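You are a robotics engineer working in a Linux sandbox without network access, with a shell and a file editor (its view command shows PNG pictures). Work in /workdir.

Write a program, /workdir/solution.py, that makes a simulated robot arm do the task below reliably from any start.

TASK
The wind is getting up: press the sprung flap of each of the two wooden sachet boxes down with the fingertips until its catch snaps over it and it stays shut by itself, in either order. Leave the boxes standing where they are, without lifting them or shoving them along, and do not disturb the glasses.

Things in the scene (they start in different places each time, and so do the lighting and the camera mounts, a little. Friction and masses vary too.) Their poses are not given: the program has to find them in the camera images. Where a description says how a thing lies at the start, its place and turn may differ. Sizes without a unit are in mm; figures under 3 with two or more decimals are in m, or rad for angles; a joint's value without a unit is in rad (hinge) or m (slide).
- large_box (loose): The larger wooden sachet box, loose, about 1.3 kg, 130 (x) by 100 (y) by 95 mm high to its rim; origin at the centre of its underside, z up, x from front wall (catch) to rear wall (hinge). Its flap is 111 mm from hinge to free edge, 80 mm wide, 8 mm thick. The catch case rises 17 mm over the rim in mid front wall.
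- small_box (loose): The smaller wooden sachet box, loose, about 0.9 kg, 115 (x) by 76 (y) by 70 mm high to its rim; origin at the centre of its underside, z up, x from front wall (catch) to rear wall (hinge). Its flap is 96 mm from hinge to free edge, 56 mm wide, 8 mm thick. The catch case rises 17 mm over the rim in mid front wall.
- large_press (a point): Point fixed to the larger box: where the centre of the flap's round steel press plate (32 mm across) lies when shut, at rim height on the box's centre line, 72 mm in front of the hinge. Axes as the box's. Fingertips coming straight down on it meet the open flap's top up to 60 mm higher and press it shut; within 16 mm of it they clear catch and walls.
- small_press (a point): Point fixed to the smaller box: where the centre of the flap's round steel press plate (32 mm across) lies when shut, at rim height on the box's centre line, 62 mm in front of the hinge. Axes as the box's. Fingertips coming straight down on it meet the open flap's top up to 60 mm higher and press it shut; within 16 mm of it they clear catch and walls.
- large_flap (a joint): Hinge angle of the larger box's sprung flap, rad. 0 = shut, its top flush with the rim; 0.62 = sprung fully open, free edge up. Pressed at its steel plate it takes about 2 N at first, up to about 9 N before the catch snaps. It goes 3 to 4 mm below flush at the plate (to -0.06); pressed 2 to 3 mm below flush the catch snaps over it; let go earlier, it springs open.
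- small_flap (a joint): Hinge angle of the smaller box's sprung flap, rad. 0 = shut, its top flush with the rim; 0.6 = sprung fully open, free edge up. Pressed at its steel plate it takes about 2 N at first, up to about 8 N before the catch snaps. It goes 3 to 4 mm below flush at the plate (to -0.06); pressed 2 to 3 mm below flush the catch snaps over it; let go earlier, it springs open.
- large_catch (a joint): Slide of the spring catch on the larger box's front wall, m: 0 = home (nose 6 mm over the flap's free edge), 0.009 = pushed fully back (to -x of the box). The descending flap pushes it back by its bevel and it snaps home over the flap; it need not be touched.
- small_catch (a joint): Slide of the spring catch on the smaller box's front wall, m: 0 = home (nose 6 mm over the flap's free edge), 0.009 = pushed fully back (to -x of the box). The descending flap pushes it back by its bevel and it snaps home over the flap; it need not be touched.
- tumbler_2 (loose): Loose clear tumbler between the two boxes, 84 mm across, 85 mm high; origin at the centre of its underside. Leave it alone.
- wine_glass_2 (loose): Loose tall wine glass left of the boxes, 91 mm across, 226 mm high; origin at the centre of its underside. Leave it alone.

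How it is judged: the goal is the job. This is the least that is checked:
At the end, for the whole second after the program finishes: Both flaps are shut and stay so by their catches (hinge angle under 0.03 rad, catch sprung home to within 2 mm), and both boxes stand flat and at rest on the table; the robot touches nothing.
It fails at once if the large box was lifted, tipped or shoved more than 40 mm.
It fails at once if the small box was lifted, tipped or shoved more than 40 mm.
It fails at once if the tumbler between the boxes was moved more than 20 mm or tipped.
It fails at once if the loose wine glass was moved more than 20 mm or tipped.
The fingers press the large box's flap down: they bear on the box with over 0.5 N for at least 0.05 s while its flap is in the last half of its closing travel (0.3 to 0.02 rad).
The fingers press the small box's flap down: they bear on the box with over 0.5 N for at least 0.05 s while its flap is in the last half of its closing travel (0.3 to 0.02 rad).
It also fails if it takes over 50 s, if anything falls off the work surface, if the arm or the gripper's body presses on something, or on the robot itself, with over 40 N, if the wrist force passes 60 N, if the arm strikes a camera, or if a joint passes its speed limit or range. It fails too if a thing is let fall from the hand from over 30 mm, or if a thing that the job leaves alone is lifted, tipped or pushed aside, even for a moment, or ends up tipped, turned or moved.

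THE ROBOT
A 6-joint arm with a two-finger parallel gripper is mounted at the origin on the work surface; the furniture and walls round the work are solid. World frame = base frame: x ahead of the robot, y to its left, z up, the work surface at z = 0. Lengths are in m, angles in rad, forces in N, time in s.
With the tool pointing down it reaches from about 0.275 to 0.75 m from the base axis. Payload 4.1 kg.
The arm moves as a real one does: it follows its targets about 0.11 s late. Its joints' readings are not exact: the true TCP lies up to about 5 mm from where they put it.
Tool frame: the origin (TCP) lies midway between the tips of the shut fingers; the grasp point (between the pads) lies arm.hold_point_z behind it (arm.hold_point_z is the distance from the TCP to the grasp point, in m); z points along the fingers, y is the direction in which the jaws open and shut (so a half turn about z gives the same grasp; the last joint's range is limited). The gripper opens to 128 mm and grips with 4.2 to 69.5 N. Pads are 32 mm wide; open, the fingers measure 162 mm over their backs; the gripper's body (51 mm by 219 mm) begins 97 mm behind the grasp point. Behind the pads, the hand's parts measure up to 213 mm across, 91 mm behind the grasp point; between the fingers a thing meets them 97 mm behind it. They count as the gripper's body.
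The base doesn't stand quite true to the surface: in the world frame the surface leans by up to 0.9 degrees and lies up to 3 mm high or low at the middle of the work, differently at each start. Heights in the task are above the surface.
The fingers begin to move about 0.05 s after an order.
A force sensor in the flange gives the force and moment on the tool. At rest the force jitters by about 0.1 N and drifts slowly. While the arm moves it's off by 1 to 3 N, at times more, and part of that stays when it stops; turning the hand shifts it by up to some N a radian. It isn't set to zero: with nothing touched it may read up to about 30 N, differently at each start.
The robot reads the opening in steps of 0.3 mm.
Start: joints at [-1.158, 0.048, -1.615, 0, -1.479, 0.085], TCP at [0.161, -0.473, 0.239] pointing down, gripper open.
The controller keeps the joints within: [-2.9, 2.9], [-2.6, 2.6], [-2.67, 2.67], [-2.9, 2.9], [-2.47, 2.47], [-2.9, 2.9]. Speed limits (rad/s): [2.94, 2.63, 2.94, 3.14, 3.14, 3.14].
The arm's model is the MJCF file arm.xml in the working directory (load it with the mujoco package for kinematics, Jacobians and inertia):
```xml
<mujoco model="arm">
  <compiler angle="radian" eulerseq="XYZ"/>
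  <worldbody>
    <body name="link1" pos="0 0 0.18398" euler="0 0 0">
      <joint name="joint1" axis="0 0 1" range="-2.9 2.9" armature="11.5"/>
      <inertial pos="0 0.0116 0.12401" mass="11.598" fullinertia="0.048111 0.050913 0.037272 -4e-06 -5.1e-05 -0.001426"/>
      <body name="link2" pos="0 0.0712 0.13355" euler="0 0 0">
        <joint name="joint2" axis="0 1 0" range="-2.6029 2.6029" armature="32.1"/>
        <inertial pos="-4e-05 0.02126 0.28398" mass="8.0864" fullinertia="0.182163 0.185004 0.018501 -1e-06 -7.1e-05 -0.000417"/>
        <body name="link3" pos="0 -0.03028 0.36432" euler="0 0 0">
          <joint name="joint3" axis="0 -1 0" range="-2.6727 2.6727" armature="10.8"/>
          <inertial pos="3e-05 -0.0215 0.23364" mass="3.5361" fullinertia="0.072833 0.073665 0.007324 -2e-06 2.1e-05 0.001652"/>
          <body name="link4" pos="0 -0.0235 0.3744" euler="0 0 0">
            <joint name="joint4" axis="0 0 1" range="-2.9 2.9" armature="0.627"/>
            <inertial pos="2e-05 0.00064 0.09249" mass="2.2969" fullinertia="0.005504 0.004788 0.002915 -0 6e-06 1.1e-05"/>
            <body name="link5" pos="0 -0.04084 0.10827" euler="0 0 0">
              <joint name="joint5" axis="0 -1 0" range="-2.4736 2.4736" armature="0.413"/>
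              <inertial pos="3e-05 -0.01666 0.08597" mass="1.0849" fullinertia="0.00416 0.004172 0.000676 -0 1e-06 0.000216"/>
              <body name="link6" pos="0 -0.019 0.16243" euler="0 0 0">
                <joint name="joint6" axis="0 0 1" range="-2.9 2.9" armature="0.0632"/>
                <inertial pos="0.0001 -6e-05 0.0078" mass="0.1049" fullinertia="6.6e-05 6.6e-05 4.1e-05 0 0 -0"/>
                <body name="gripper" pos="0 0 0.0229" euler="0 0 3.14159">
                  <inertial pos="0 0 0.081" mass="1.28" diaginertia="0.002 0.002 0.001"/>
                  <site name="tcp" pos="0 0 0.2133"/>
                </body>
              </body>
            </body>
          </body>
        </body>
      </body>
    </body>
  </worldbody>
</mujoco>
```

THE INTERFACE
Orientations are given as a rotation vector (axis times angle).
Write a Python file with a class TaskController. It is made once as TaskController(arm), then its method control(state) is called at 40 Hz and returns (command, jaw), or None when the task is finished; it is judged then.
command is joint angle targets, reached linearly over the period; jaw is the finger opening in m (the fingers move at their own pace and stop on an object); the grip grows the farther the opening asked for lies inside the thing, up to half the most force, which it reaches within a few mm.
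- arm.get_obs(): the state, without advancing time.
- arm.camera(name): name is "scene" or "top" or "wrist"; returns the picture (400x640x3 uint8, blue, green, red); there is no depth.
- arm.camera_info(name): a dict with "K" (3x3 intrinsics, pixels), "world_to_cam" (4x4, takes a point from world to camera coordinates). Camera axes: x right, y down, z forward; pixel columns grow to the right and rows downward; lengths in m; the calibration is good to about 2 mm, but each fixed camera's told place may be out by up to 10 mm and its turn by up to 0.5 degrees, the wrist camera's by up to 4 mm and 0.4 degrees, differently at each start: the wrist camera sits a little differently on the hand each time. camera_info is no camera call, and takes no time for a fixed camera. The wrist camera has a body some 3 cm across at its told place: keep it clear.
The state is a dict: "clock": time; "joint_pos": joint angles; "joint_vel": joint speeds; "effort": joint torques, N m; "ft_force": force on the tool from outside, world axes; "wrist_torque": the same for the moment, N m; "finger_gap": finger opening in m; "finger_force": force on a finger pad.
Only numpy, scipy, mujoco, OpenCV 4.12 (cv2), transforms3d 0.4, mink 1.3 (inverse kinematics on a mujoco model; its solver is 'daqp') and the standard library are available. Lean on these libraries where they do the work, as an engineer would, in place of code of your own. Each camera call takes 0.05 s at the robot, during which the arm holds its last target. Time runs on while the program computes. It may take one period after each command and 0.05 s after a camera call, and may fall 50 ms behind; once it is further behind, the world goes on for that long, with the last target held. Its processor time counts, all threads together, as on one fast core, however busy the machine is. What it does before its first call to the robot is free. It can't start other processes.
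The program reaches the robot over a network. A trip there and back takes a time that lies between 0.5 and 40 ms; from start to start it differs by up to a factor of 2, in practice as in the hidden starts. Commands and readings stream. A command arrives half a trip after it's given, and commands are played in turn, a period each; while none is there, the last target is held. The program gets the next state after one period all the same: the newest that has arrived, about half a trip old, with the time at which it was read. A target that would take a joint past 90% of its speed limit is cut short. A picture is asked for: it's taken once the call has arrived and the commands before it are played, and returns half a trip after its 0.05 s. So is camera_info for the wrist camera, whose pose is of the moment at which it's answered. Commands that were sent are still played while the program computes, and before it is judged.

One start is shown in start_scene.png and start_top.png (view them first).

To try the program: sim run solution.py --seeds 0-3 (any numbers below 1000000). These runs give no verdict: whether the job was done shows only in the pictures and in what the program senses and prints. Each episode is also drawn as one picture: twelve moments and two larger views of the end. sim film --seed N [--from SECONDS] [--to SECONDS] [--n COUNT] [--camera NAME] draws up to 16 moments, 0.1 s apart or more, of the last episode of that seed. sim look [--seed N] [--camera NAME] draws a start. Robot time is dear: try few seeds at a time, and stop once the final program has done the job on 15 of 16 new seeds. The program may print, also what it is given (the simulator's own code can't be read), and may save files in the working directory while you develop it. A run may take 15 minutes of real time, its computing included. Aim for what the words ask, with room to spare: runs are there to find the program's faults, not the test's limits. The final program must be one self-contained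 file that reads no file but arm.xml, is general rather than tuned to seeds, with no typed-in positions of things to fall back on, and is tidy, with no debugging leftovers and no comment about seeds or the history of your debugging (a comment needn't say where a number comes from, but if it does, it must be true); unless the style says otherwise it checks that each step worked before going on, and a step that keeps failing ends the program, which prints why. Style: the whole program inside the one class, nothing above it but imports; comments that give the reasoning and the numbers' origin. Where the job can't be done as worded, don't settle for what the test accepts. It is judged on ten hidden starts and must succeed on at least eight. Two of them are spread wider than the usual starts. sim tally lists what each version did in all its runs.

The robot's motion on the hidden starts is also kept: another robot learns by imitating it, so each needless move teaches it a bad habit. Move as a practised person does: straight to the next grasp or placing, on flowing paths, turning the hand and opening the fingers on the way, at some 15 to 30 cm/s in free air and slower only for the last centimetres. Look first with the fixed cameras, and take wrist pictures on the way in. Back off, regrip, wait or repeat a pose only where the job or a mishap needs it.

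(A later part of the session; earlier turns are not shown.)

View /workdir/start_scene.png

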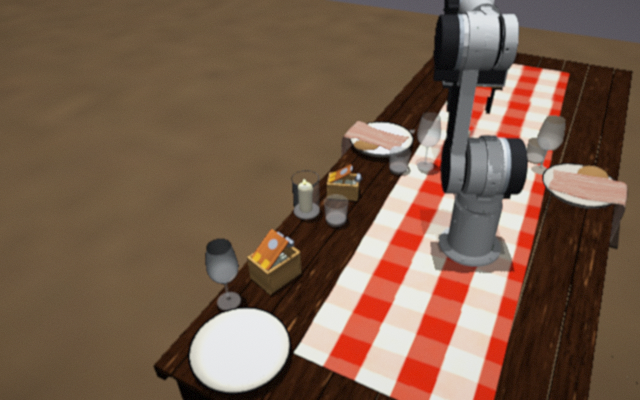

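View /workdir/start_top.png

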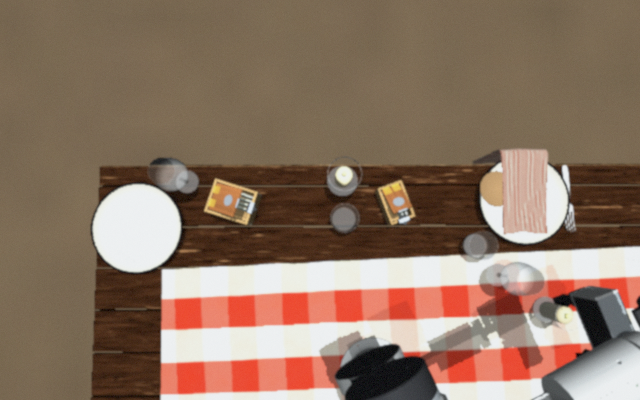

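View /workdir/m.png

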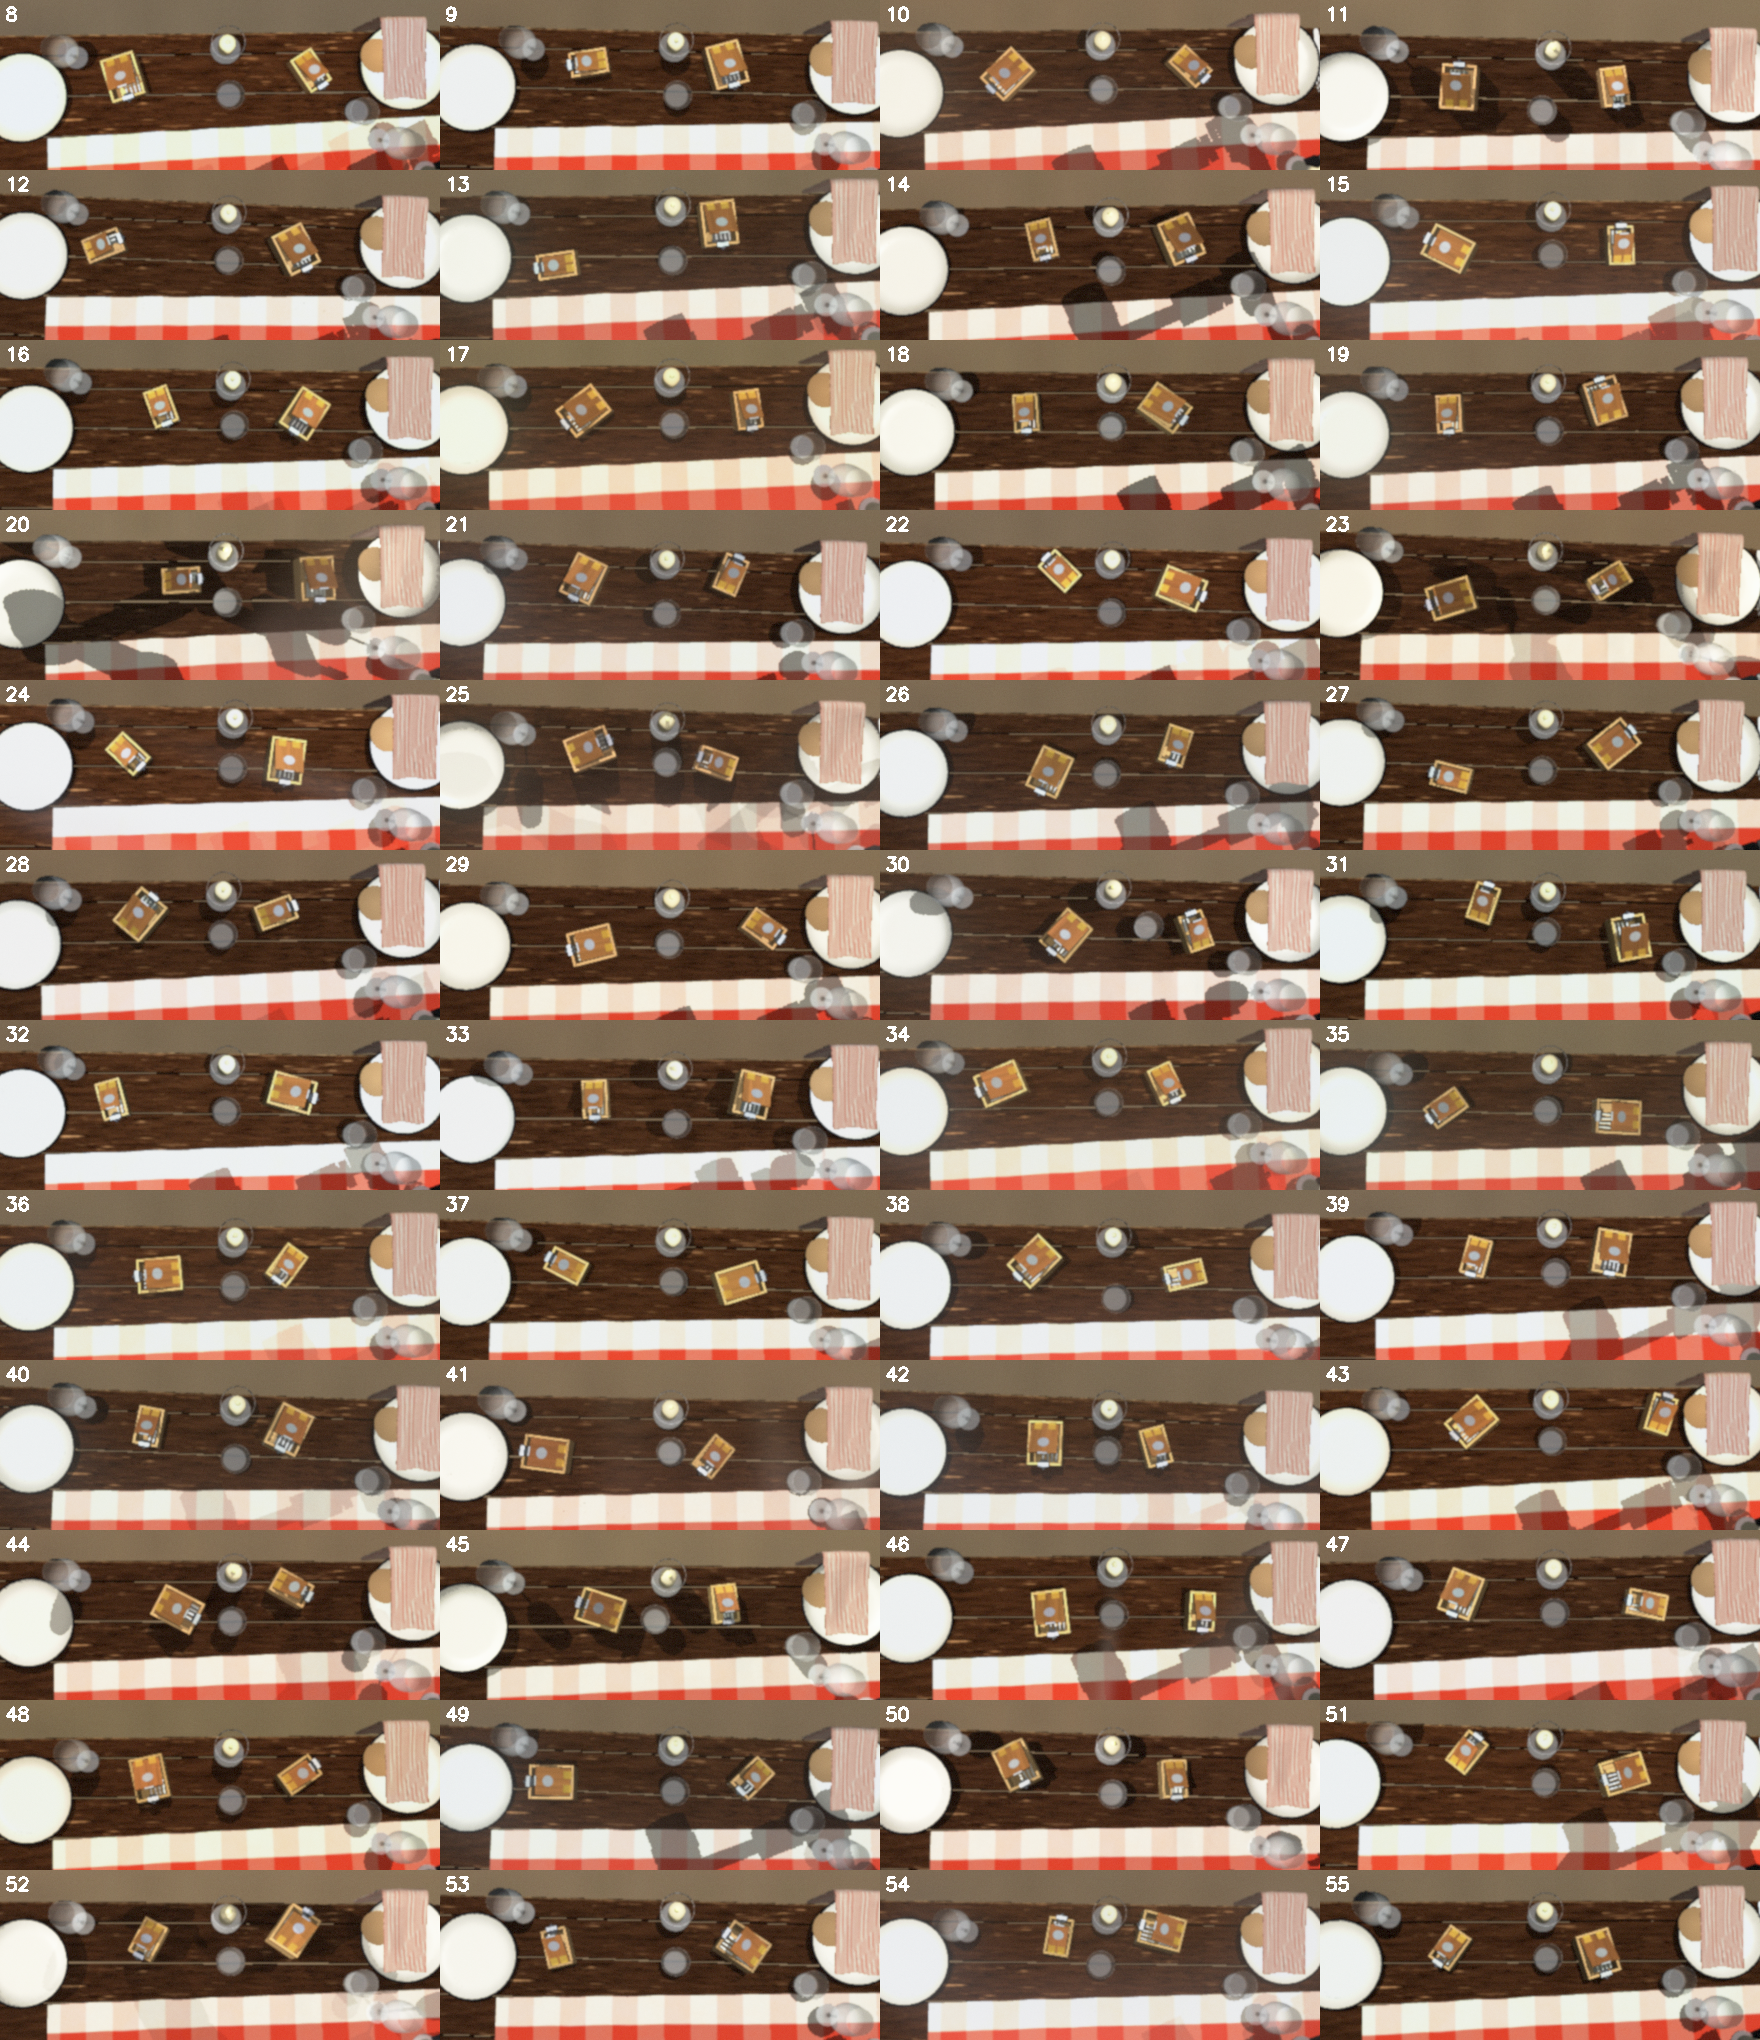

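```bash
cd /workdir; cat > v2.py <<'E'
import pickle,glob,numpy as np,cv2
def plane(im,info,z):
    X,Y=np.meshgrid(np.arange(.75,.1,-.005),np.arange(.8,-.65,-.005),indexing='ij')
    P=np.stack([X,Y,X*0+z,X*0+1],-1)@(info['K']@info['world_to_cam'][:3]).T
    return cv2.remap(im,(P[...,:2]/P[...,2:]).astype('f4'),None,1)
rows=[]
for f in sorted(glob.glob('data/p_*')):
    d=pickle.load(open(f,'rb'));r=[]
    for z in (.17,.13,.15,.21):
        v=[plane(cv2.GaussianBlur(d[n][0],(3,3),0),d[n][1],z) for n in ('top','scene')]
        S=[cv2.cvtColor(a,cv2.COLOR_BGR2HSV)[...,1] for a in v]
        if z==.17:r+=v
        r.append(np.dstack([(S[0]<60),(S[0]<60)&(S[1]<60),(S[1]<60)]).astype('u1')*255)
    rows.append(np.hstack(r))
cv2.imwrite('m.png',np.vstack(rows))
E
python3 v2.py
```

View /workdir/m.png

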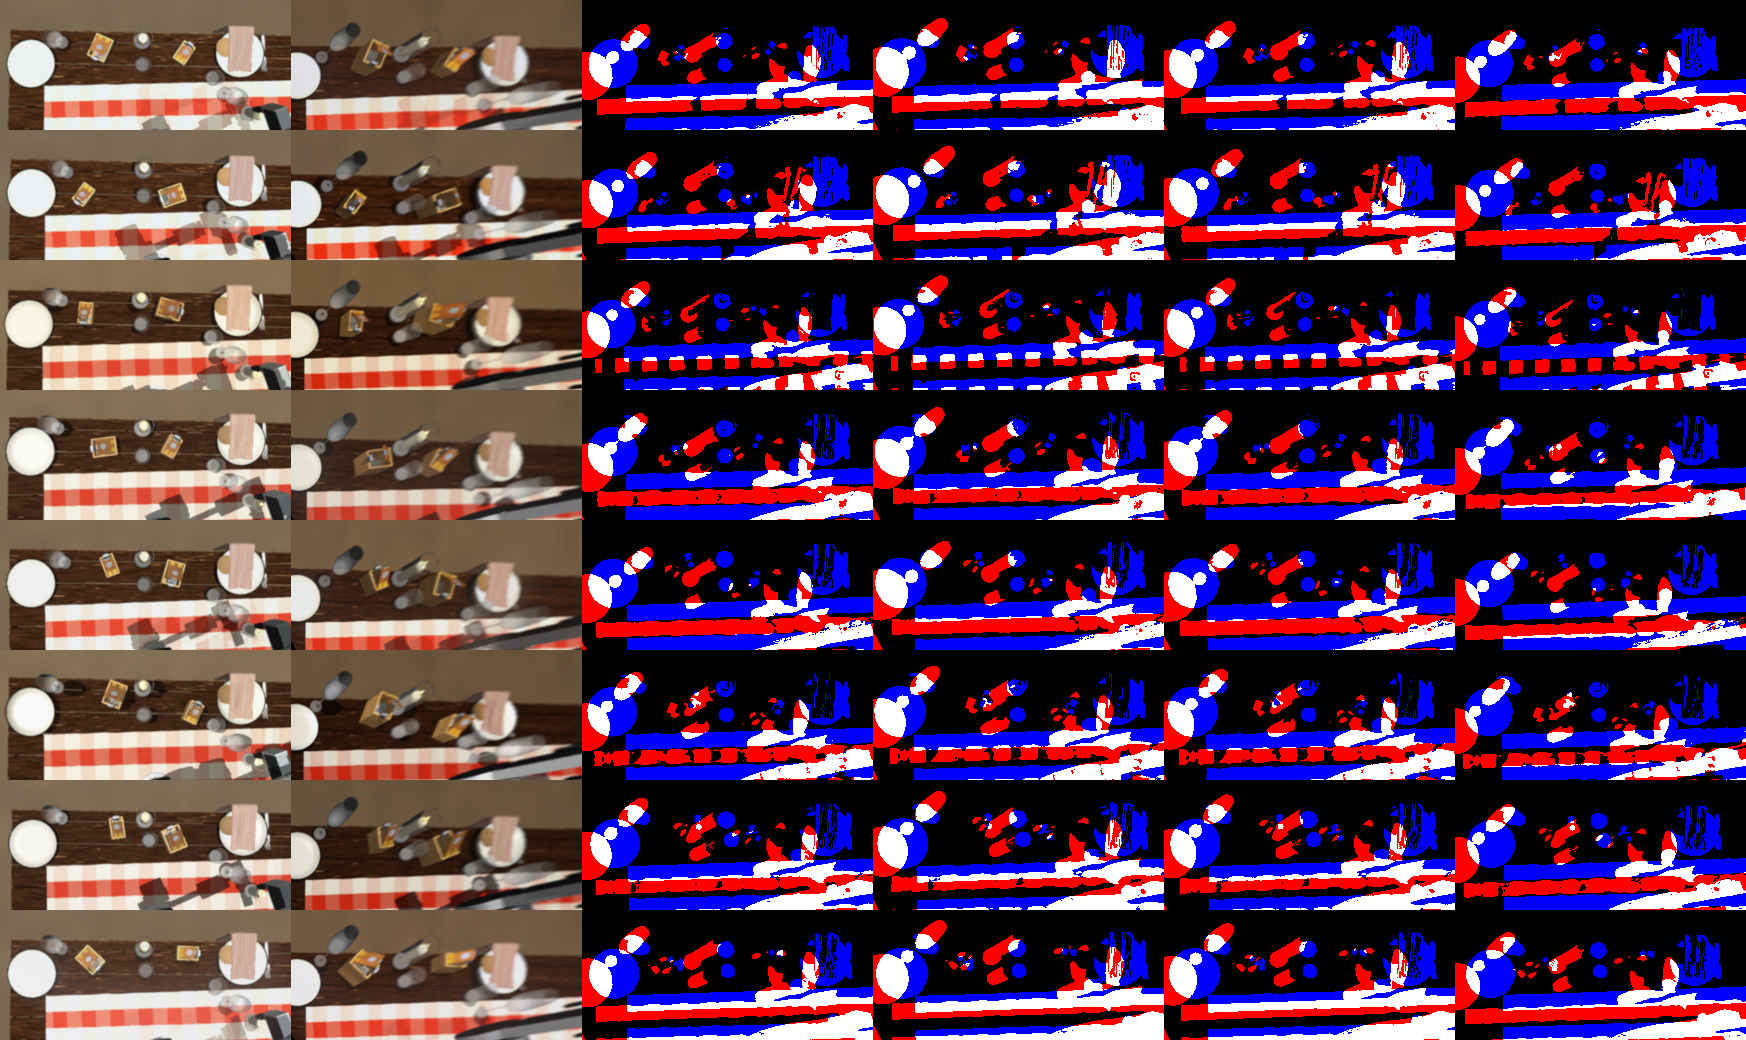

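```bash
cd /workdir; cat > v3.py <<'E'
import pickle,glob,numpy as np,cv2
out=[]
for f in ['data/p_487977.pkl','data/p_324655.pkl']:
    d=pickle.load(open(f,'rb'));r=[]
    im,info=d['top'];g=cv2.GaussianBlur(im,(0,0),3)[150:200,320:380,1];v,u=np.unravel_index(g.argmax(),g.shape)
    W=np.linalg.inv(info['world_to_cam']);ray=W[:3,:3]@np.linalg.solve(info['K'],[u+320,v+150,1]);p=W[:3,3]+ray*(0.1-W[2,3])/ray[2];print(p)
    for n in ('top','scene'):
        im,info=d[n];P=info['K']@info['world_to_cam'][:3]
        pr=lambda x:(P@[*x,1])[:2]/(P@[*x,1])[2]
        c=np.round(pr([p[0],p[1],.07])).astype(int)
        a=cv2.resize(im[c[1]-40:c[1]+40,c[0]-40:c[0]+40],None,fx=8,fy=8,interpolation=cv2.INTER_CUBIC);a=cv2.convertScaleAbs(a,alpha=1.6)
        for z,col in((0,(0,255,0)),(.14,(255,0,0)),(.17,(0,0,255))):
            for t in np.arange(0,6.28,.2):
                cv2.circle(a,tuple(((pr([p[0]+.048*np.cos(t),p[1]+.048*np.sin(t),z])-c+40.5)*8).astype(int).tolist()),2,col,-1)
        r.append(a)
    out.append(np.hstack(r))
cv2.imwrite('m.png',np.vstack(out))
E
python3 v3.py
```

View /workdir/m.png

```text
[0.58543243 0.07987079 0.1       ]
[0.57736903 0.07789659 0.1       ]
```

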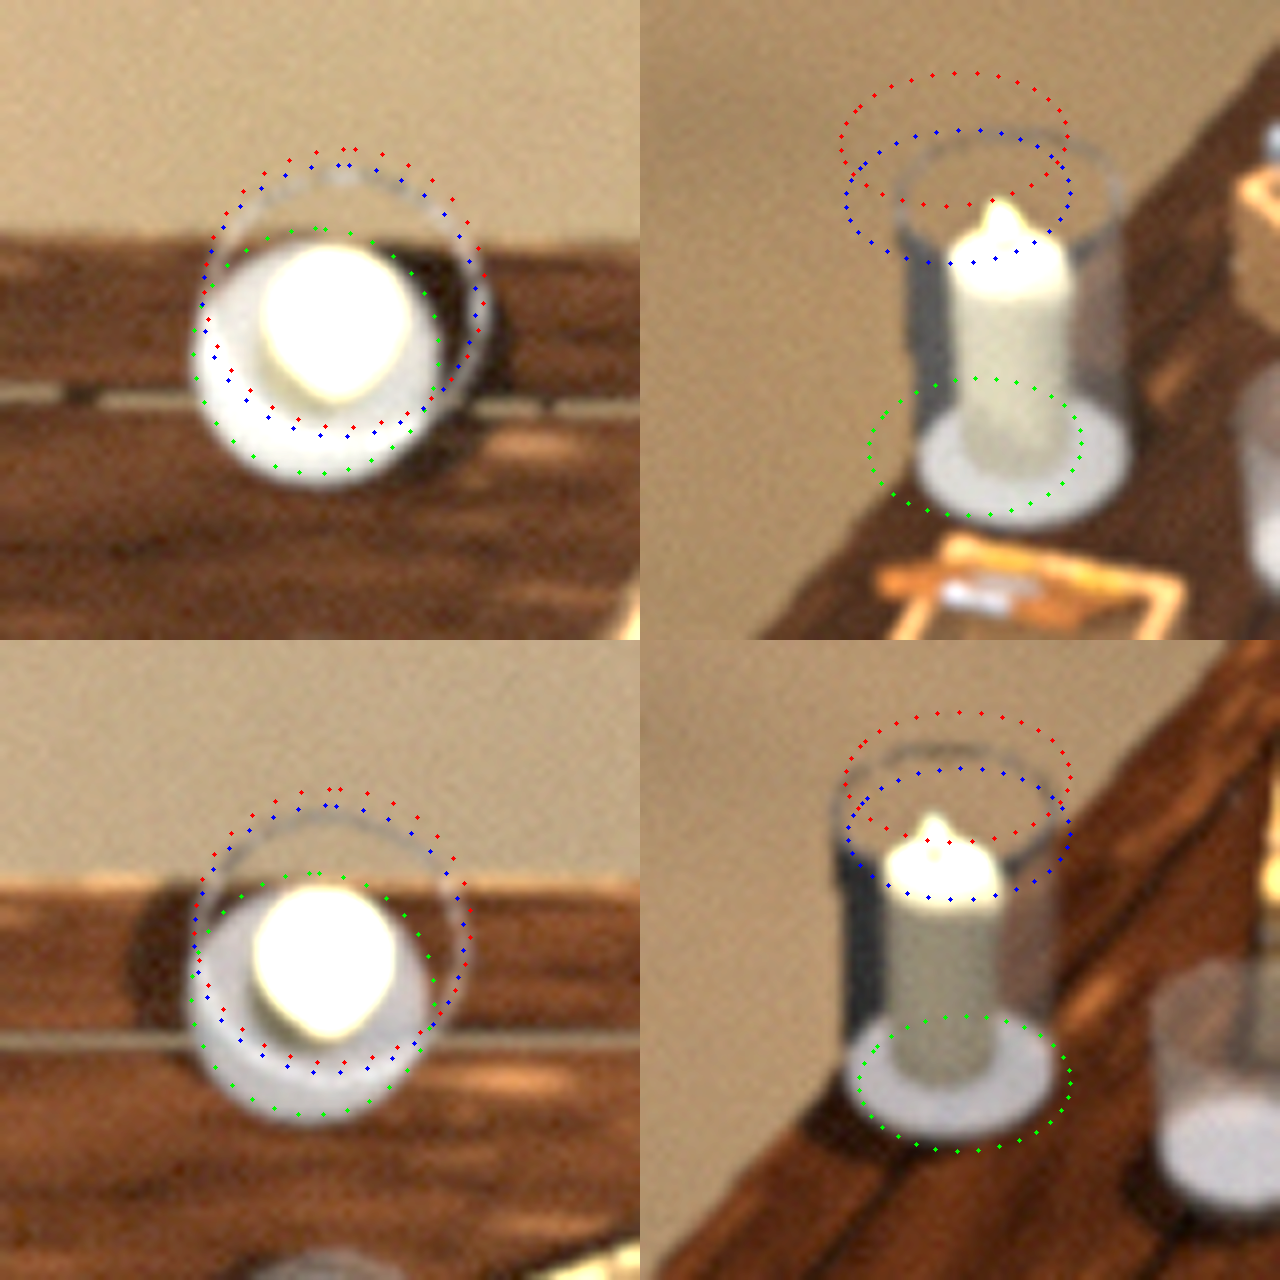

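```bash
cd /workdir; cat > solution.py <<'E'
from types import SimpleNamespace

import cv2
import mink
import mujoco
import numpy as np
from scipy.interpolate import BSpline, CubicHermiteSpline
from scipy.ndimage import maximum_filter
from scipy.spatial.transform import Rotation


class TaskController:
    PERIOD = 0.025
    BOXES = (
        dict(name="large", length=0.130, width=0.100, rim=0.095, flap_length=0.111,
             flap_width=0.080, lever=0.072, open_angle=0.62),
        dict(name="small", length=0.115, width=0.076, rim=0.070, flap_length=0.096,
             flap_width=0.056, lever=0.062, open_angle=0.60),
    )
    WALL = 0.008
    HINGE_INSET = 0.010
    COLOURS = dict(table=(25, 38, 65), side=(50, 90, 120), rim=(110, 195, 235),
                   inside=(75, 95, 110), flap=(55, 115, 180), brass=(55, 170, 220),
                   steel=(190, 185, 185))
    MIN_MATCH = 0.5

    CRUISE = 0.28
    ACCEL = 0.7
    LOOK_SPEED = 0.12
    SWING_SPEED = 0.07
    LOOK_AHEAD = 0.11
    HOVER = 0.07
    OVER_GLASSES = 0.285
    OVER_BOXES = 0.22
    STOP_FORCE = 14.0

    def __init__(self, arm):
        self.arm = arm
        cv2.setNumThreads(1)
        model = mujoco.MjModel.from_xml_path("arm.xml")
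        self.target = mink.Configuration(model)
        self.measured = mink.Configuration(model)
        self.task = mink.FrameTask("tcp", "site", position_cost=1.0, orientation_cost=0.5)
        self.limits = [mink.ConfigurationLimit(model)]
        self.job = self._job()

    def control(self, state):
        self.state = state
        try:
            return next(self.job, None)
        except RuntimeError as why:
            print(f"Stopped: {why}")
            return None

    def _job(self):
        self.target.update(self.state["joint_pos"])
        tool = self._tool_pose(self.state["joint_pos"])
        self.pos, self.yaw = tool[:3, 3], np.arctan2(tool[1, 0], tool[0, 0])
        self.speed = 0.0
        info = self.arm.camera_info("wrist")
        self.wrist_K = np.asarray(info["K"])
        self.tool_to_cam = info["world_to_cam"] @ tool
        top, scene = self._fixed_view("top"), self._fixed_view("scene")
        boxes = self._find_boxes(top)
        self.tall = self._find_tall_glass(top, scene)
        boxes.sort(key=lambda box: np.linalg.norm(box.xy - self.pos[:2]))
        for box, height in zip(boxes, (self.OVER_GLASSES, self.OVER_BOXES)):
            yield from self._approach(box, height)
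            yield from self._press(box)
        yield from self._withdraw(boxes[-1])
        self._wrist_view()
        self._fixed_view("top")

    def _approach(self, box, height):
        goal = self._press_point(box) + [0, 0, self.HOVER]
        a, b = self.pos[:2], goal[:2]
        path, s = self._curve([self.pos, [*a, height], [*(a + 0.15 * (b - a)), height],
                               [*(a + 0.7 * (b - a)), height], [*b, goal[2] + 0.05], goal])
        look = np.searchsorted(s, s[-1] - self.LOOK_AHEAD)
        yield from self._follow(path[:look + 1], self.LOOK_SPEED, self._hand_yaw(b))
        self._refine(box, self._wrist_view())
        shift = self._press_point(box) + [0, 0, self.HOVER] - goal
        share = self._ease((s[look:] - s[look]) / (s[-1] - s[look]))
        yield from self._follow(path[look:] + np.outer(share, shift), self.SWING_SPEED, self.yaw)

    def _press(self, box):
        zero = self.state["ft_force"][2]
        while True:
            force = self.state["ft_force"][2] - zero
            above = self.pos[2] - box.rim
            if force > self.STOP_FORCE or above < -0.022:
                break
            self.speed = np.interp(above, [0.010, 0.028], [0.010, self.SWING_SPEED])
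            yield self._command(self.pos - [0, 0, self.speed * self.PERIOD], self.yaw)
        self.speed = 0.0
        yield from self._follow(np.linspace(self.pos, self.pos + [0, 0, 0.025]), 0.06, self.yaw, 0.06)

    def _withdraw(self, box):
        yield from self._follow(np.linspace(self.pos, [*self.pos[:2], box.rim + 0.09]), 0.0, self.yaw)

    # Motion

    def _hand_yaw(self, xy):
        turns = np.radians(np.arange(-90, 91, 5))
        yaws = np.arctan2(xy[1], xy[0]) + turns
        gaps = []
        for yaw in yaws:
            local = (self.tall - xy) @ self._turn(yaw)[:2, :2]
            outside = np.maximum(np.abs(local) - [0.0255, 0.1095], 0)
            gaps.append(np.linalg.norm(outside, axis=1).min(initial=0.05))
        return yaws[np.argmax(gaps - 0.005 * np.abs(turns))]

    @staticmethod
    def _curve(points):
        knots = np.r_[0, 0, 0, np.linspace(0, 1, len(points) - 2), 1, 1, 1]
        path = BSpline(knots, np.array(points), 3)(np.linspace(0, 1, 300))
        return path, np.r_[0, np.cumsum(np.linalg.norm(np.diff(path, axis=0), axis=1))]

    def _follow(self, path, end_speed, end_yaw, top_speed=CRUISE):
        steps = np.linalg.norm(np.diff(path, axis=0), axis=1)
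        s = np.r_[0, np.cumsum(steps)]
        bend = np.linalg.norm(np.gradient(np.gradient(path, s, axis=0), s, axis=0), axis=1)
        v2 = np.minimum(top_speed ** 2, self.ACCEL / np.maximum(bend, 1e-6))
        v2[0], v2[-1] = self.speed ** 2, end_speed ** 2
        ramp = 2 * self.ACCEL * np.abs(s[:, None] - s)
        v = np.sqrt((v2 + ramp).min(axis=1))
        t = np.r_[0, np.cumsum(2 * steps / (v[1:] + v[:-1]))]
        start_yaw = self.yaw
        for share in np.linspace(0, 1, max(round(t[-1] / self.PERIOD), 1) + 1)[1:]:
            pos = np.array([np.interp(share * t[-1], t, axis) for axis in path.T])
            yield self._command(pos, start_yaw + self._ease(share) * (end_yaw - start_yaw))
        self.speed = v[-1]

    def _command(self, pos, yaw):
        self.pos, self.yaw = pos, yaw
        down = mink.SO3.from_rpy_radians(np.pi, 0.0, yaw)
        self.task.set_target(mink.SE3.from_rotation_and_translation(down, pos))
        for _ in range(2):
            step = mink.solve_ik(self.target, [self.task], self.PERIOD, "daqp",
                                 damping=1e-6, limits=self.limits)
            self.target.integrate_inplace(step, self.PERIOD)
        return self.target.q, 0.0

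    def _tool_pose(self, joints):
        self.measured.update(joints)
        return self.measured.get_transform_frame_to_world("tcp", "site").as_matrix()

    @staticmethod
    def _ease(share):
        return share * share * (3 - 2 * share)

    @staticmethod
    def _turn(yaw):
        return Rotation.from_rotvec([0, 0, yaw]).as_matrix()

    # Vision

    @staticmethod
    def _view(image, K, world_to_cam):
        return SimpleNamespace(image=image, P=K @ np.asarray(world_to_cam)[:3],
                               eye=np.linalg.inv(world_to_cam)[:3, 3],
                               clear=np.ones(image.shape[:2], np.uint8))

    def _fixed_view(self, name):
        info = self.arm.camera_info(name)
        return self._view(self.arm.camera(name), info["K"], info["world_to_cam"])

    def _wrist_view(self):
        before = self.state
        image = self.arm.camera("wrist")
        after = self.arm.get_obs()
        joints = CubicHermiteSpline(*([before[key], after[key]]
                                      for key in ("clock", "joint_pos", "joint_vel")))
        tool = self._tool_pose(joints(max(after["clock"] - 0.05, before["clock"])))
        view = self._view(image, self.wrist_K, self.tool_to_cam @ np.linalg.inv(tool))
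        for sections in (((0.016, 0.018, 0.0), (0.02, 0.05, -0.1)), ((0.03, 0.115, -0.105),)):
            corners = np.array([[i * x, j * y, z, 1] for x, y, z in sections
                                for i in (-1, 1) for j in (-1, 1)])
            pixels = corners @ (self.wrist_K @ self.tool_to_cam[:3]).T
            outline = cv2.convexHull((pixels[:, :2] / pixels[:, 2:]).astype(np.int32))
            cv2.fillConvexPoly(view.clear, outline, 0)
        return view

    @staticmethod
    def _rectify(view, image, centre, z, cell, half):
        corner = np.asarray(centre) - half * cell
        to_world = np.array([[cell, 0, corner[0]], [0, cell, corner[1]], [0, 0, z], [0, 0, 1]])
        return cv2.warpPerspective(image, view.P @ to_world, (2 * half + 1,) * 2,
                                   flags=cv2.INTER_LINEAR | cv2.WARP_INVERSE_MAP)

    def _find_tall_glass(self, *views):
        cell, half = 0.005, 180
        grey = np.full((2 * half + 1,) * 2, 255, np.uint8)
        for view in views:
            plan = self._rectify(view, cv2.blur(view.image, (3, 3)), (0, 0), 0.18, cell, half)
            grey &= cv2.inRange(cv2.cvtColor(plan, cv2.COLOR_BGR2HSV), (0, 0, 15), (180, 70, 190))
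        grey = cv2.morphologyEx(grey, cv2.MORPH_OPEN, cv2.getStructuringElement(cv2.MORPH_ELLIPSE, (7, 7)))
        return (np.argwhere(grey)[:, ::-1] - half) * cell

    def _find_boxes(self, view):
        cell, half = 0.008, 100
        plan = self._rectify(view, view.image, (0, 0), 0.085, cell, half).astype(np.float32)
        yellow = plan[..., 1] - plan[..., 0]
        blobs = cv2.GaussianBlur(yellow, (0, 0), 4) - cv2.GaussianBlur(yellow, (0, 0), 8)
        peaks = np.argwhere(blobs == maximum_filter(blobs, 13))
        peaks = peaks[np.argsort(-blobs[tuple(peaks.T)])[:4]]
        fits = []
        for xy in (peaks[:, ::-1] - half) * cell:
            for size in self.BOXES:
                box = SimpleNamespace(**size, xy=xy, yaw=0.0)
                _, box.xy, box.yaw = self._match(box, view, box.open_angle, range(0, 360, 15), 0.005, 0.025)
                box.score, box.xy, box.yaw = self._match(box, view, box.open_angle, range(-9, 10, 3), 0.0025, 0.008)
                fits.append(box)
        self.fits = fits
        pairs = [[a, b] for a in fits[0::2] for b in fits[1::2] if np.linalg.norm(a.xy - b.xy) > 0.088]
        boxes = max(pairs, key=lambda pair: pair[0].score + pair[1].score)
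        return boxes

    def _refine(self, box, view):
        _, box.xy, box.yaw = self._match(box, view, box.open_angle, (0,), 0.003, 0.035)
        box.score, box.xy, box.yaw = self._match(box, view, box.open_angle, range(-4, 5, 2), 0.0015, 0.006)

    def _match(self, box, view, angle, turns, cell, reach):
        half, slack = round(0.1 / cell), round(reach / cell)
        seen = self._rectify(view, view.image, box.xy, box.rim, cell, half + slack).astype(np.float32)
        clear = self._rectify(view, view.clear, box.xy, box.rim, cell, half)
        best = (-1.0, box.xy, box.yaw)
        for yaw in box.yaw + np.radians(turns):
            drawn, mask = self._draw(box, yaw, angle, view.eye, cell, half)
            scores = cv2.matchTemplate(seen, drawn, cv2.TM_CCOEFF_NORMED, mask=mask * clear)
            _, score, _, at = cv2.minMaxLoc(np.nan_to_num(scores, posinf=0, neginf=0))
            if score > best[0]:
                best = (score, box.xy + (np.array(at) - slack) * cell, yaw)
        return best

    def _draw(self, box, yaw, angle, eye, cell, half):
        def rect(x0, x1, y0, y1, z):
            return np.array([[x0, y0, z], [x1, y0, z], [x1, y1, z], [x0, y1, z]])

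        def on_flap(points):
            r, y = points[:, 0], points[:, 1]
            return np.c_[a - self.HINGE_INSET - r * np.cos(angle), y, box.rim + r * np.sin(angle)]

        a, b, w, f = box.length / 2, box.width / 2, self.WALL, box.flap_width / 2
        ring = np.linspace(0, 2 * np.pi, 16)
        rim = rect(-a, a, -b, b, box.rim)
        faces = [("side", np.r_[rim, rect(-a, a, -b, b, 0)]),
                 ("rim", rim),
                 ("inside", rect(w - a, a - w, w - b, b - w, box.rim)),
                 ("flap", on_flap(rect(0, box.flap_length, -f, f, 0))),
                 ("brass", on_flap(rect(0, 0.022, f - 0.026, f - 0.004, 0))),
                 ("brass", on_flap(rect(0, 0.022, 0.004 - f, 0.026 - f, 0))),
                 ("steel", on_flap(np.c_[box.lever + 0.016 * np.cos(ring), 0.016 * np.sin(ring)])),
                 ("steel", rect(-a - 0.006, w - a, -0.016, 0.016, box.rim + 0.017))]
        drawn = np.full((2 * half + 1, 2 * half + 1, 3), self.COLOURS["table"], np.uint8)
        mask = np.zeros(drawn.shape[:2], np.uint8)
        turn, eye = self._turn(yaw), eye - [*box.xy, 0]
        for colour, points in faces:
            rays = points @ turn.T - eye
            plan = eye[:2] + rays[:, :2] * (box.rim - eye[2]) / rays[:, 2:]
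            outline = cv2.convexHull(np.round((plan / cell + half) * 16).astype(np.int32))
            cv2.fillConvexPoly(drawn, outline, self.COLOURS[colour], cv2.LINE_AA, shift=4)
            cv2.fillConvexPoly(mask, outline, 1, shift=4)
        border = 2 * round(0.008 / cell) + 1
        return drawn.astype(np.float32), cv2.dilate(mask, np.ones((border, border), np.uint8))

    def _press_point(self, box):
        x = box.length / 2 - self.HINGE_INSET - box.lever
        return np.array([*box.xy, 0]) + self._turn(box.yaw) @ [x, 0, box.rim]
E
cat > wrap.py <<'E'

import pickle, copy, time
Base = TaskController
class TaskController(Base):
    def __init__(s, arm):
        super().__init__(arm); s.L=[]; s.V=[]; s.R=[]
    def _fixed_view(s,n):
        v=super()._fixed_view(n); s.V.append((n,s.state['clock'],v)); return v
    def _wrist_view(s):
        v=super()._wrist_view(); s.V.append(('wrist',s.state['clock'],v)); return v
    def _refine(s,box,view):
        b=copy.copy(box); r=super()._refine(box,view); s.R.append((b,copy.copy(box),view))
        print(box.name,'top %.2f wrist %.2f'%(b.score,box.score),'xy',box.xy.round(3),'shift',((box.xy-b.xy)*1e3).round(1),'dyaw %.0f'%np.degrees(box.yaw-b.yaw),'handturn %.0f'%np.degrees(s.yaw-np.arctan2(box.xy[1],box.xy[0])))
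        return r
    def control(s,st):
        r=super().control(st)
        s.L.append(np.r_[st['clock'],s.pos,s._tool_pose(st['joint_pos'])[:3,3],st['ft_force'],st['finger_gap'],st['joint_pos']])
        if r is None:
            k='%06d'%(int(abs(s.V[0][2].eye[0])*1e9)%1000000); print('log',k,'hold',s.arm.hold_point_z)
            pickle.dump(dict(L=np.array(s.L),V=s.V,R=s.R),open(f'data/r_{k}.pkl','wb'))
        return r
E
cat > t1.py <<'E'
import pickle,glob,numpy as np,cv2,time
from solution import TaskController as T
c=T(None);rows=[]
for f in sorted(glob.glob('data/p_*')):
    d=pickle.load(open(f,'rb'))
    v=[c._view(d[n][0],d[n][1]['K'],d[n][1]['world_to_cam']) for n in ('top','scene')]
    t=time.time();B=c._find_boxes(v[0]);t1=time.time();c.tall=c._find_tall_glass(*v)
    print('%.2f %.2f'%(t1-t,time.time()-t1),[round(b.score,2) for b in c.fits],[round(np.degrees(c._hand_yaw(b.xy)-np.arctan2(*b.xy[::-1]))) for b in B])
    r=[]
    for b in B:
        r+=[c._rectify(v[0],v[0].image,b.xy,b.rim,.001,100),c._draw(b,b.yaw,b.open_angle,v[0].eye,.001,100)[0].astype('u1')]
    im=v[0].image.copy();p=np.c_[c.tall,np.full(len(c.tall),.18),np.ones(len(c.tall))]@v[0].P.T
    for u in p[:,:2]/p[:,2:]:cv2.circle(im,tuple(u.astype(int).tolist()),0,(0,255,0))
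    rows.append(np.hstack(r+[im[130:331]]))
cv2.imwrite('m.png',np.vstack(rows))
E
python3 t1.py
```

View /workdir/m.png

```text
1.46 0.01 [0.47, 0.86, 0.6, 0.42, 0.36, 0.39, 0.16, 0.27] [0, 0]
1.39 0.00 [0.46, 0.85, 0.65, 0.5, 0.36, 0.39, 0.23, 0.21] [0, 0]
1.18 0.00 [0.41, 0.8, 0.76, 0.47, 0.37, 0.37, 0.43, 0.43] [0, 0]
1.24 0.01 [0.46, 0.88, 0.87, 0.43, 0.36, 0.36, 0.42, 0.47] [0, 0]
1.32 0.01 [0.4, 0.88, 0.73, 0.55, 0.34, 0.37, 0.2, 0.2] [0, 0]
1.31 0.01 [0.48, 0.87, 0.36, 0.47, 0.36, 0.36, 0.35, 0.42] [0, 0]
1.31 0.01 [0.45, 0.46, 0.39, 0.8, 0.36, 0.36, 0.36, 0.45] [0, 0]
1.31 0.01 [0.44, 0.86, 0.82, 0.45, 0.38, 0.38, 0.14, 0.07] [0, 0]
```

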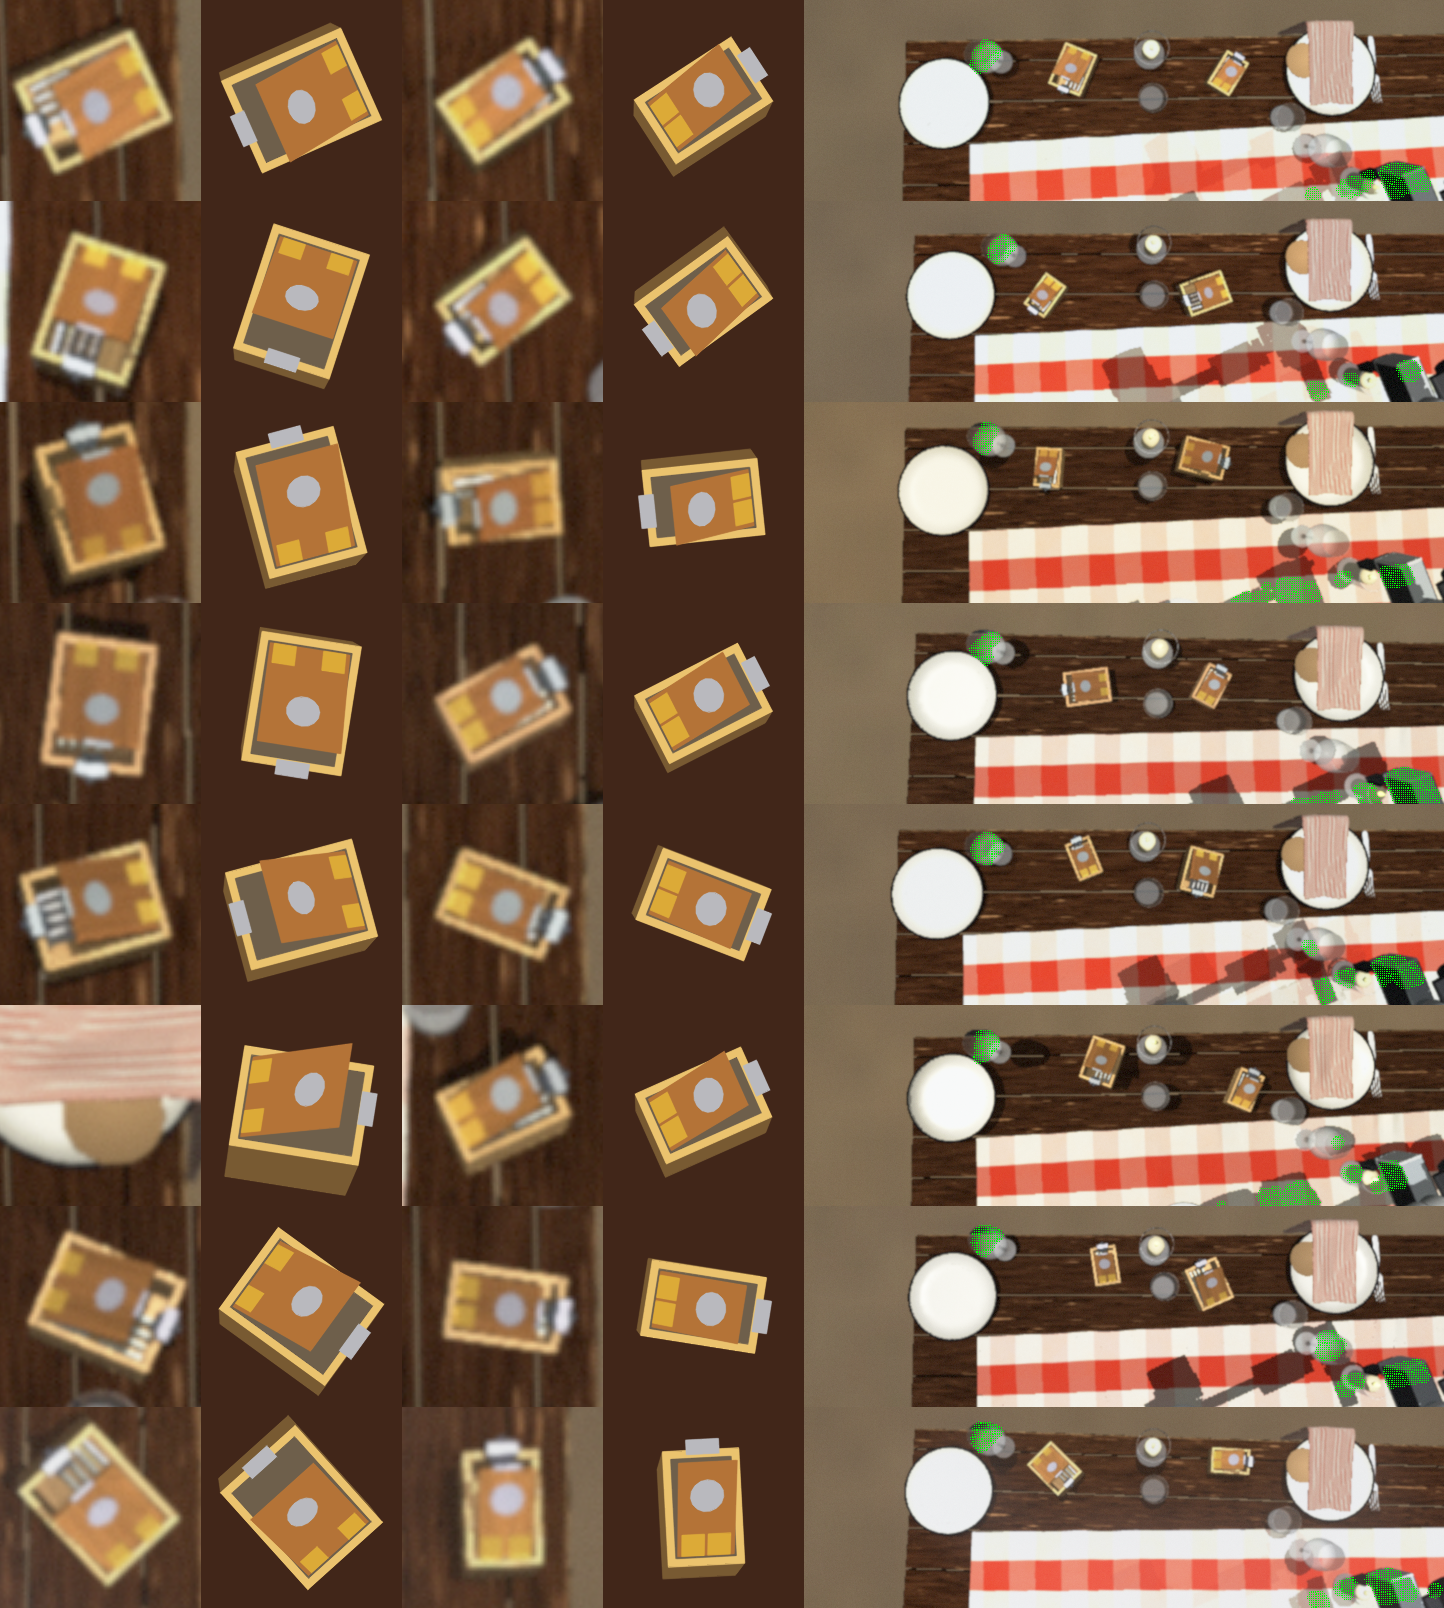

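```bash
cd /workdir; python3 - <<'E'
s=open('solution.py').read()
i=s.index('    def _match(');j=s.index('    def _draw(')
s=s[:i]+'''    def _match(self, box, view, angle, turns, cell, reach):
        half, slack = round(0.095 / cell), round(reach / cell)
        yaws = box.yaw + np.radians(turns)
        drawn, masks = self._draw(box, yaws, angle, view.eye, cell, half)
        masks *= self._rectify(view, view.clear, box.xy, box.rim, cell, half)
        seen = self._rectify(view, view.image, box.xy, box.rim, cell / 2, 2 * (half + slack))
        seen = cv2.pyrDown(seen).astype(np.float32)
        masks = masks.reshape(len(yaws), -1)
        counts = masks.sum(axis=1) + 1e-6
        product = seen_spread = drawn_spread = 0.0
        for channel in range(3):
            windows = sliding_window_view(seen[..., channel], drawn.shape[1:3])
            windows = windows.reshape(-1, masks.shape[1])
            model = drawn[..., channel].reshape(masks.shape)
            model = masks * (model - ((masks * model).sum(axis=1) / counts)[:, None])
            product += windows @ model.T
            seen_spread += windows ** 2 @ masks.T - (windows @ masks.T) ** 2 / counts
            drawn_spread += (model ** 2).sum(axis=1)
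        scores = product / np.sqrt(np.maximum(seen_spread, counts) * np.maximum(drawn_spread, 1))
        row, column, turn = np.unravel_index(scores.argmax(), (2 * slack + 1, 2 * slack + 1, len(yaws)))
        return float(scores.max()), box.xy + (np.array([column, row]) - slack) * cell, yaws[turn]

'''+s[j:]
s=s.replace('def _draw(self, box, yaw,','def _draw(self, box, yaws,')
i=s.index('        drawn = np.full((2 * half + 1, 2');j=s.index('    def _press_point')
s=s[:i]+'''        drawn = np.full((len(yaws), 4 * half + 1, 4 * half + 1, 3), self.COLOURS["table"], np.uint8)
        masks = np.zeros((len(yaws), 2 * half + 1, 2 * half + 1), np.float32)
        turns = Rotation.from_rotvec(np.outer(yaws, [0, 0, 1])).as_matrix()
        eye = eye - [*box.xy, 0]
        for part, points in faces:
            rays = points @ turns.transpose(0, 2, 1) - eye
            plans = eye[:2] + rays[..., :2] * (box.rim - eye[2]) / rays[..., 2:]
            for image, mask, plan in zip(drawn, masks, np.rint((plans / cell + half) * 16).astype(np.int32)):
                outline = cv2.convexHull(plan)
                cv2.fillConvexPoly(image, outline, self.COLOURS[part], shift=3)
                cv2.fillConvexPoly(mask, outline, float(part != "inside"), shift=4)
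                if part == "rim":
                    cv2.polylines(mask, [outline], True, 1.0, round(0.014 / cell), shift=4)
        return np.float32([cv2.pyrDown(image) for image in drawn]), masks

'''+s[j:]
s=s.replace('from scipy.interpolate','from numpy.lib.stride_tricks import sliding_window_view\nfrom scipy.interpolate')
s=s.replace('side=(50, 90, 120)','side=(35, 62, 85)').replace('range(0, 360, 15), 0.005, 0.025','range(0, 360, 12), 0.006, 0.03').replace('range(-9, 10, 3)','range(-6, 7, 3)').replace('(0,), 0.003, 0.035','(0,), 0.005, 0.035').replace('range(-4, 5, 2), 0.0015, 0.006','(-2, 0, 2), 0.002, 0.006')
open('solution.py','w').write(s)
E
sed -i 's/c._draw(b,b.yaw,b.open_angle,v\[0\].eye,.001,100)\[0\]/c._draw(b,[b.yaw],b.open_angle,v[0].eye,.001,100)[0][0]/' t1.py; OMP_NUM_THREADS=1 python3 t1.py
```

```text
0.10 0.01 [0.46, 0.91, 0.87, 0.59, 0.54, 0.53, 0.21, 0.28] [0, 0]
0.07 0.00 [0.45, 0.91, 0.87, 0.55, 0.54, 0.52, 0.26, 0.29] [0, 0]
0.07 0.00 [0.47, 0.9, 0.89, 0.59, 0.53, 0.5, 0.42, 0.49] [0, 0]
0.07 0.00 [0.44, 0.9, 0.9, 0.58, 0.51, 0.48, 0.3, 0.4] [0, 0]
0.07 0.00 [0.4, 0.92, 0.91, 0.59, 0.53, 0.5, 0.23, 0.29] [0, 0]
0.10 0.01 [0.5, 0.88, 0.58, 0.54, 0.5, 0.45, 0.37, 0.44] [0, 0]
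0.09 0.01 [0.87, 0.55, 0.42, 0.9, 0.52, 0.48, 0.4, 0.49] [0, 0]
0.09 0.01 [0.47, 0.9, 0.91, 0.38, 0.53, 0.53, 0.2, 0.31] [0, 0]
```

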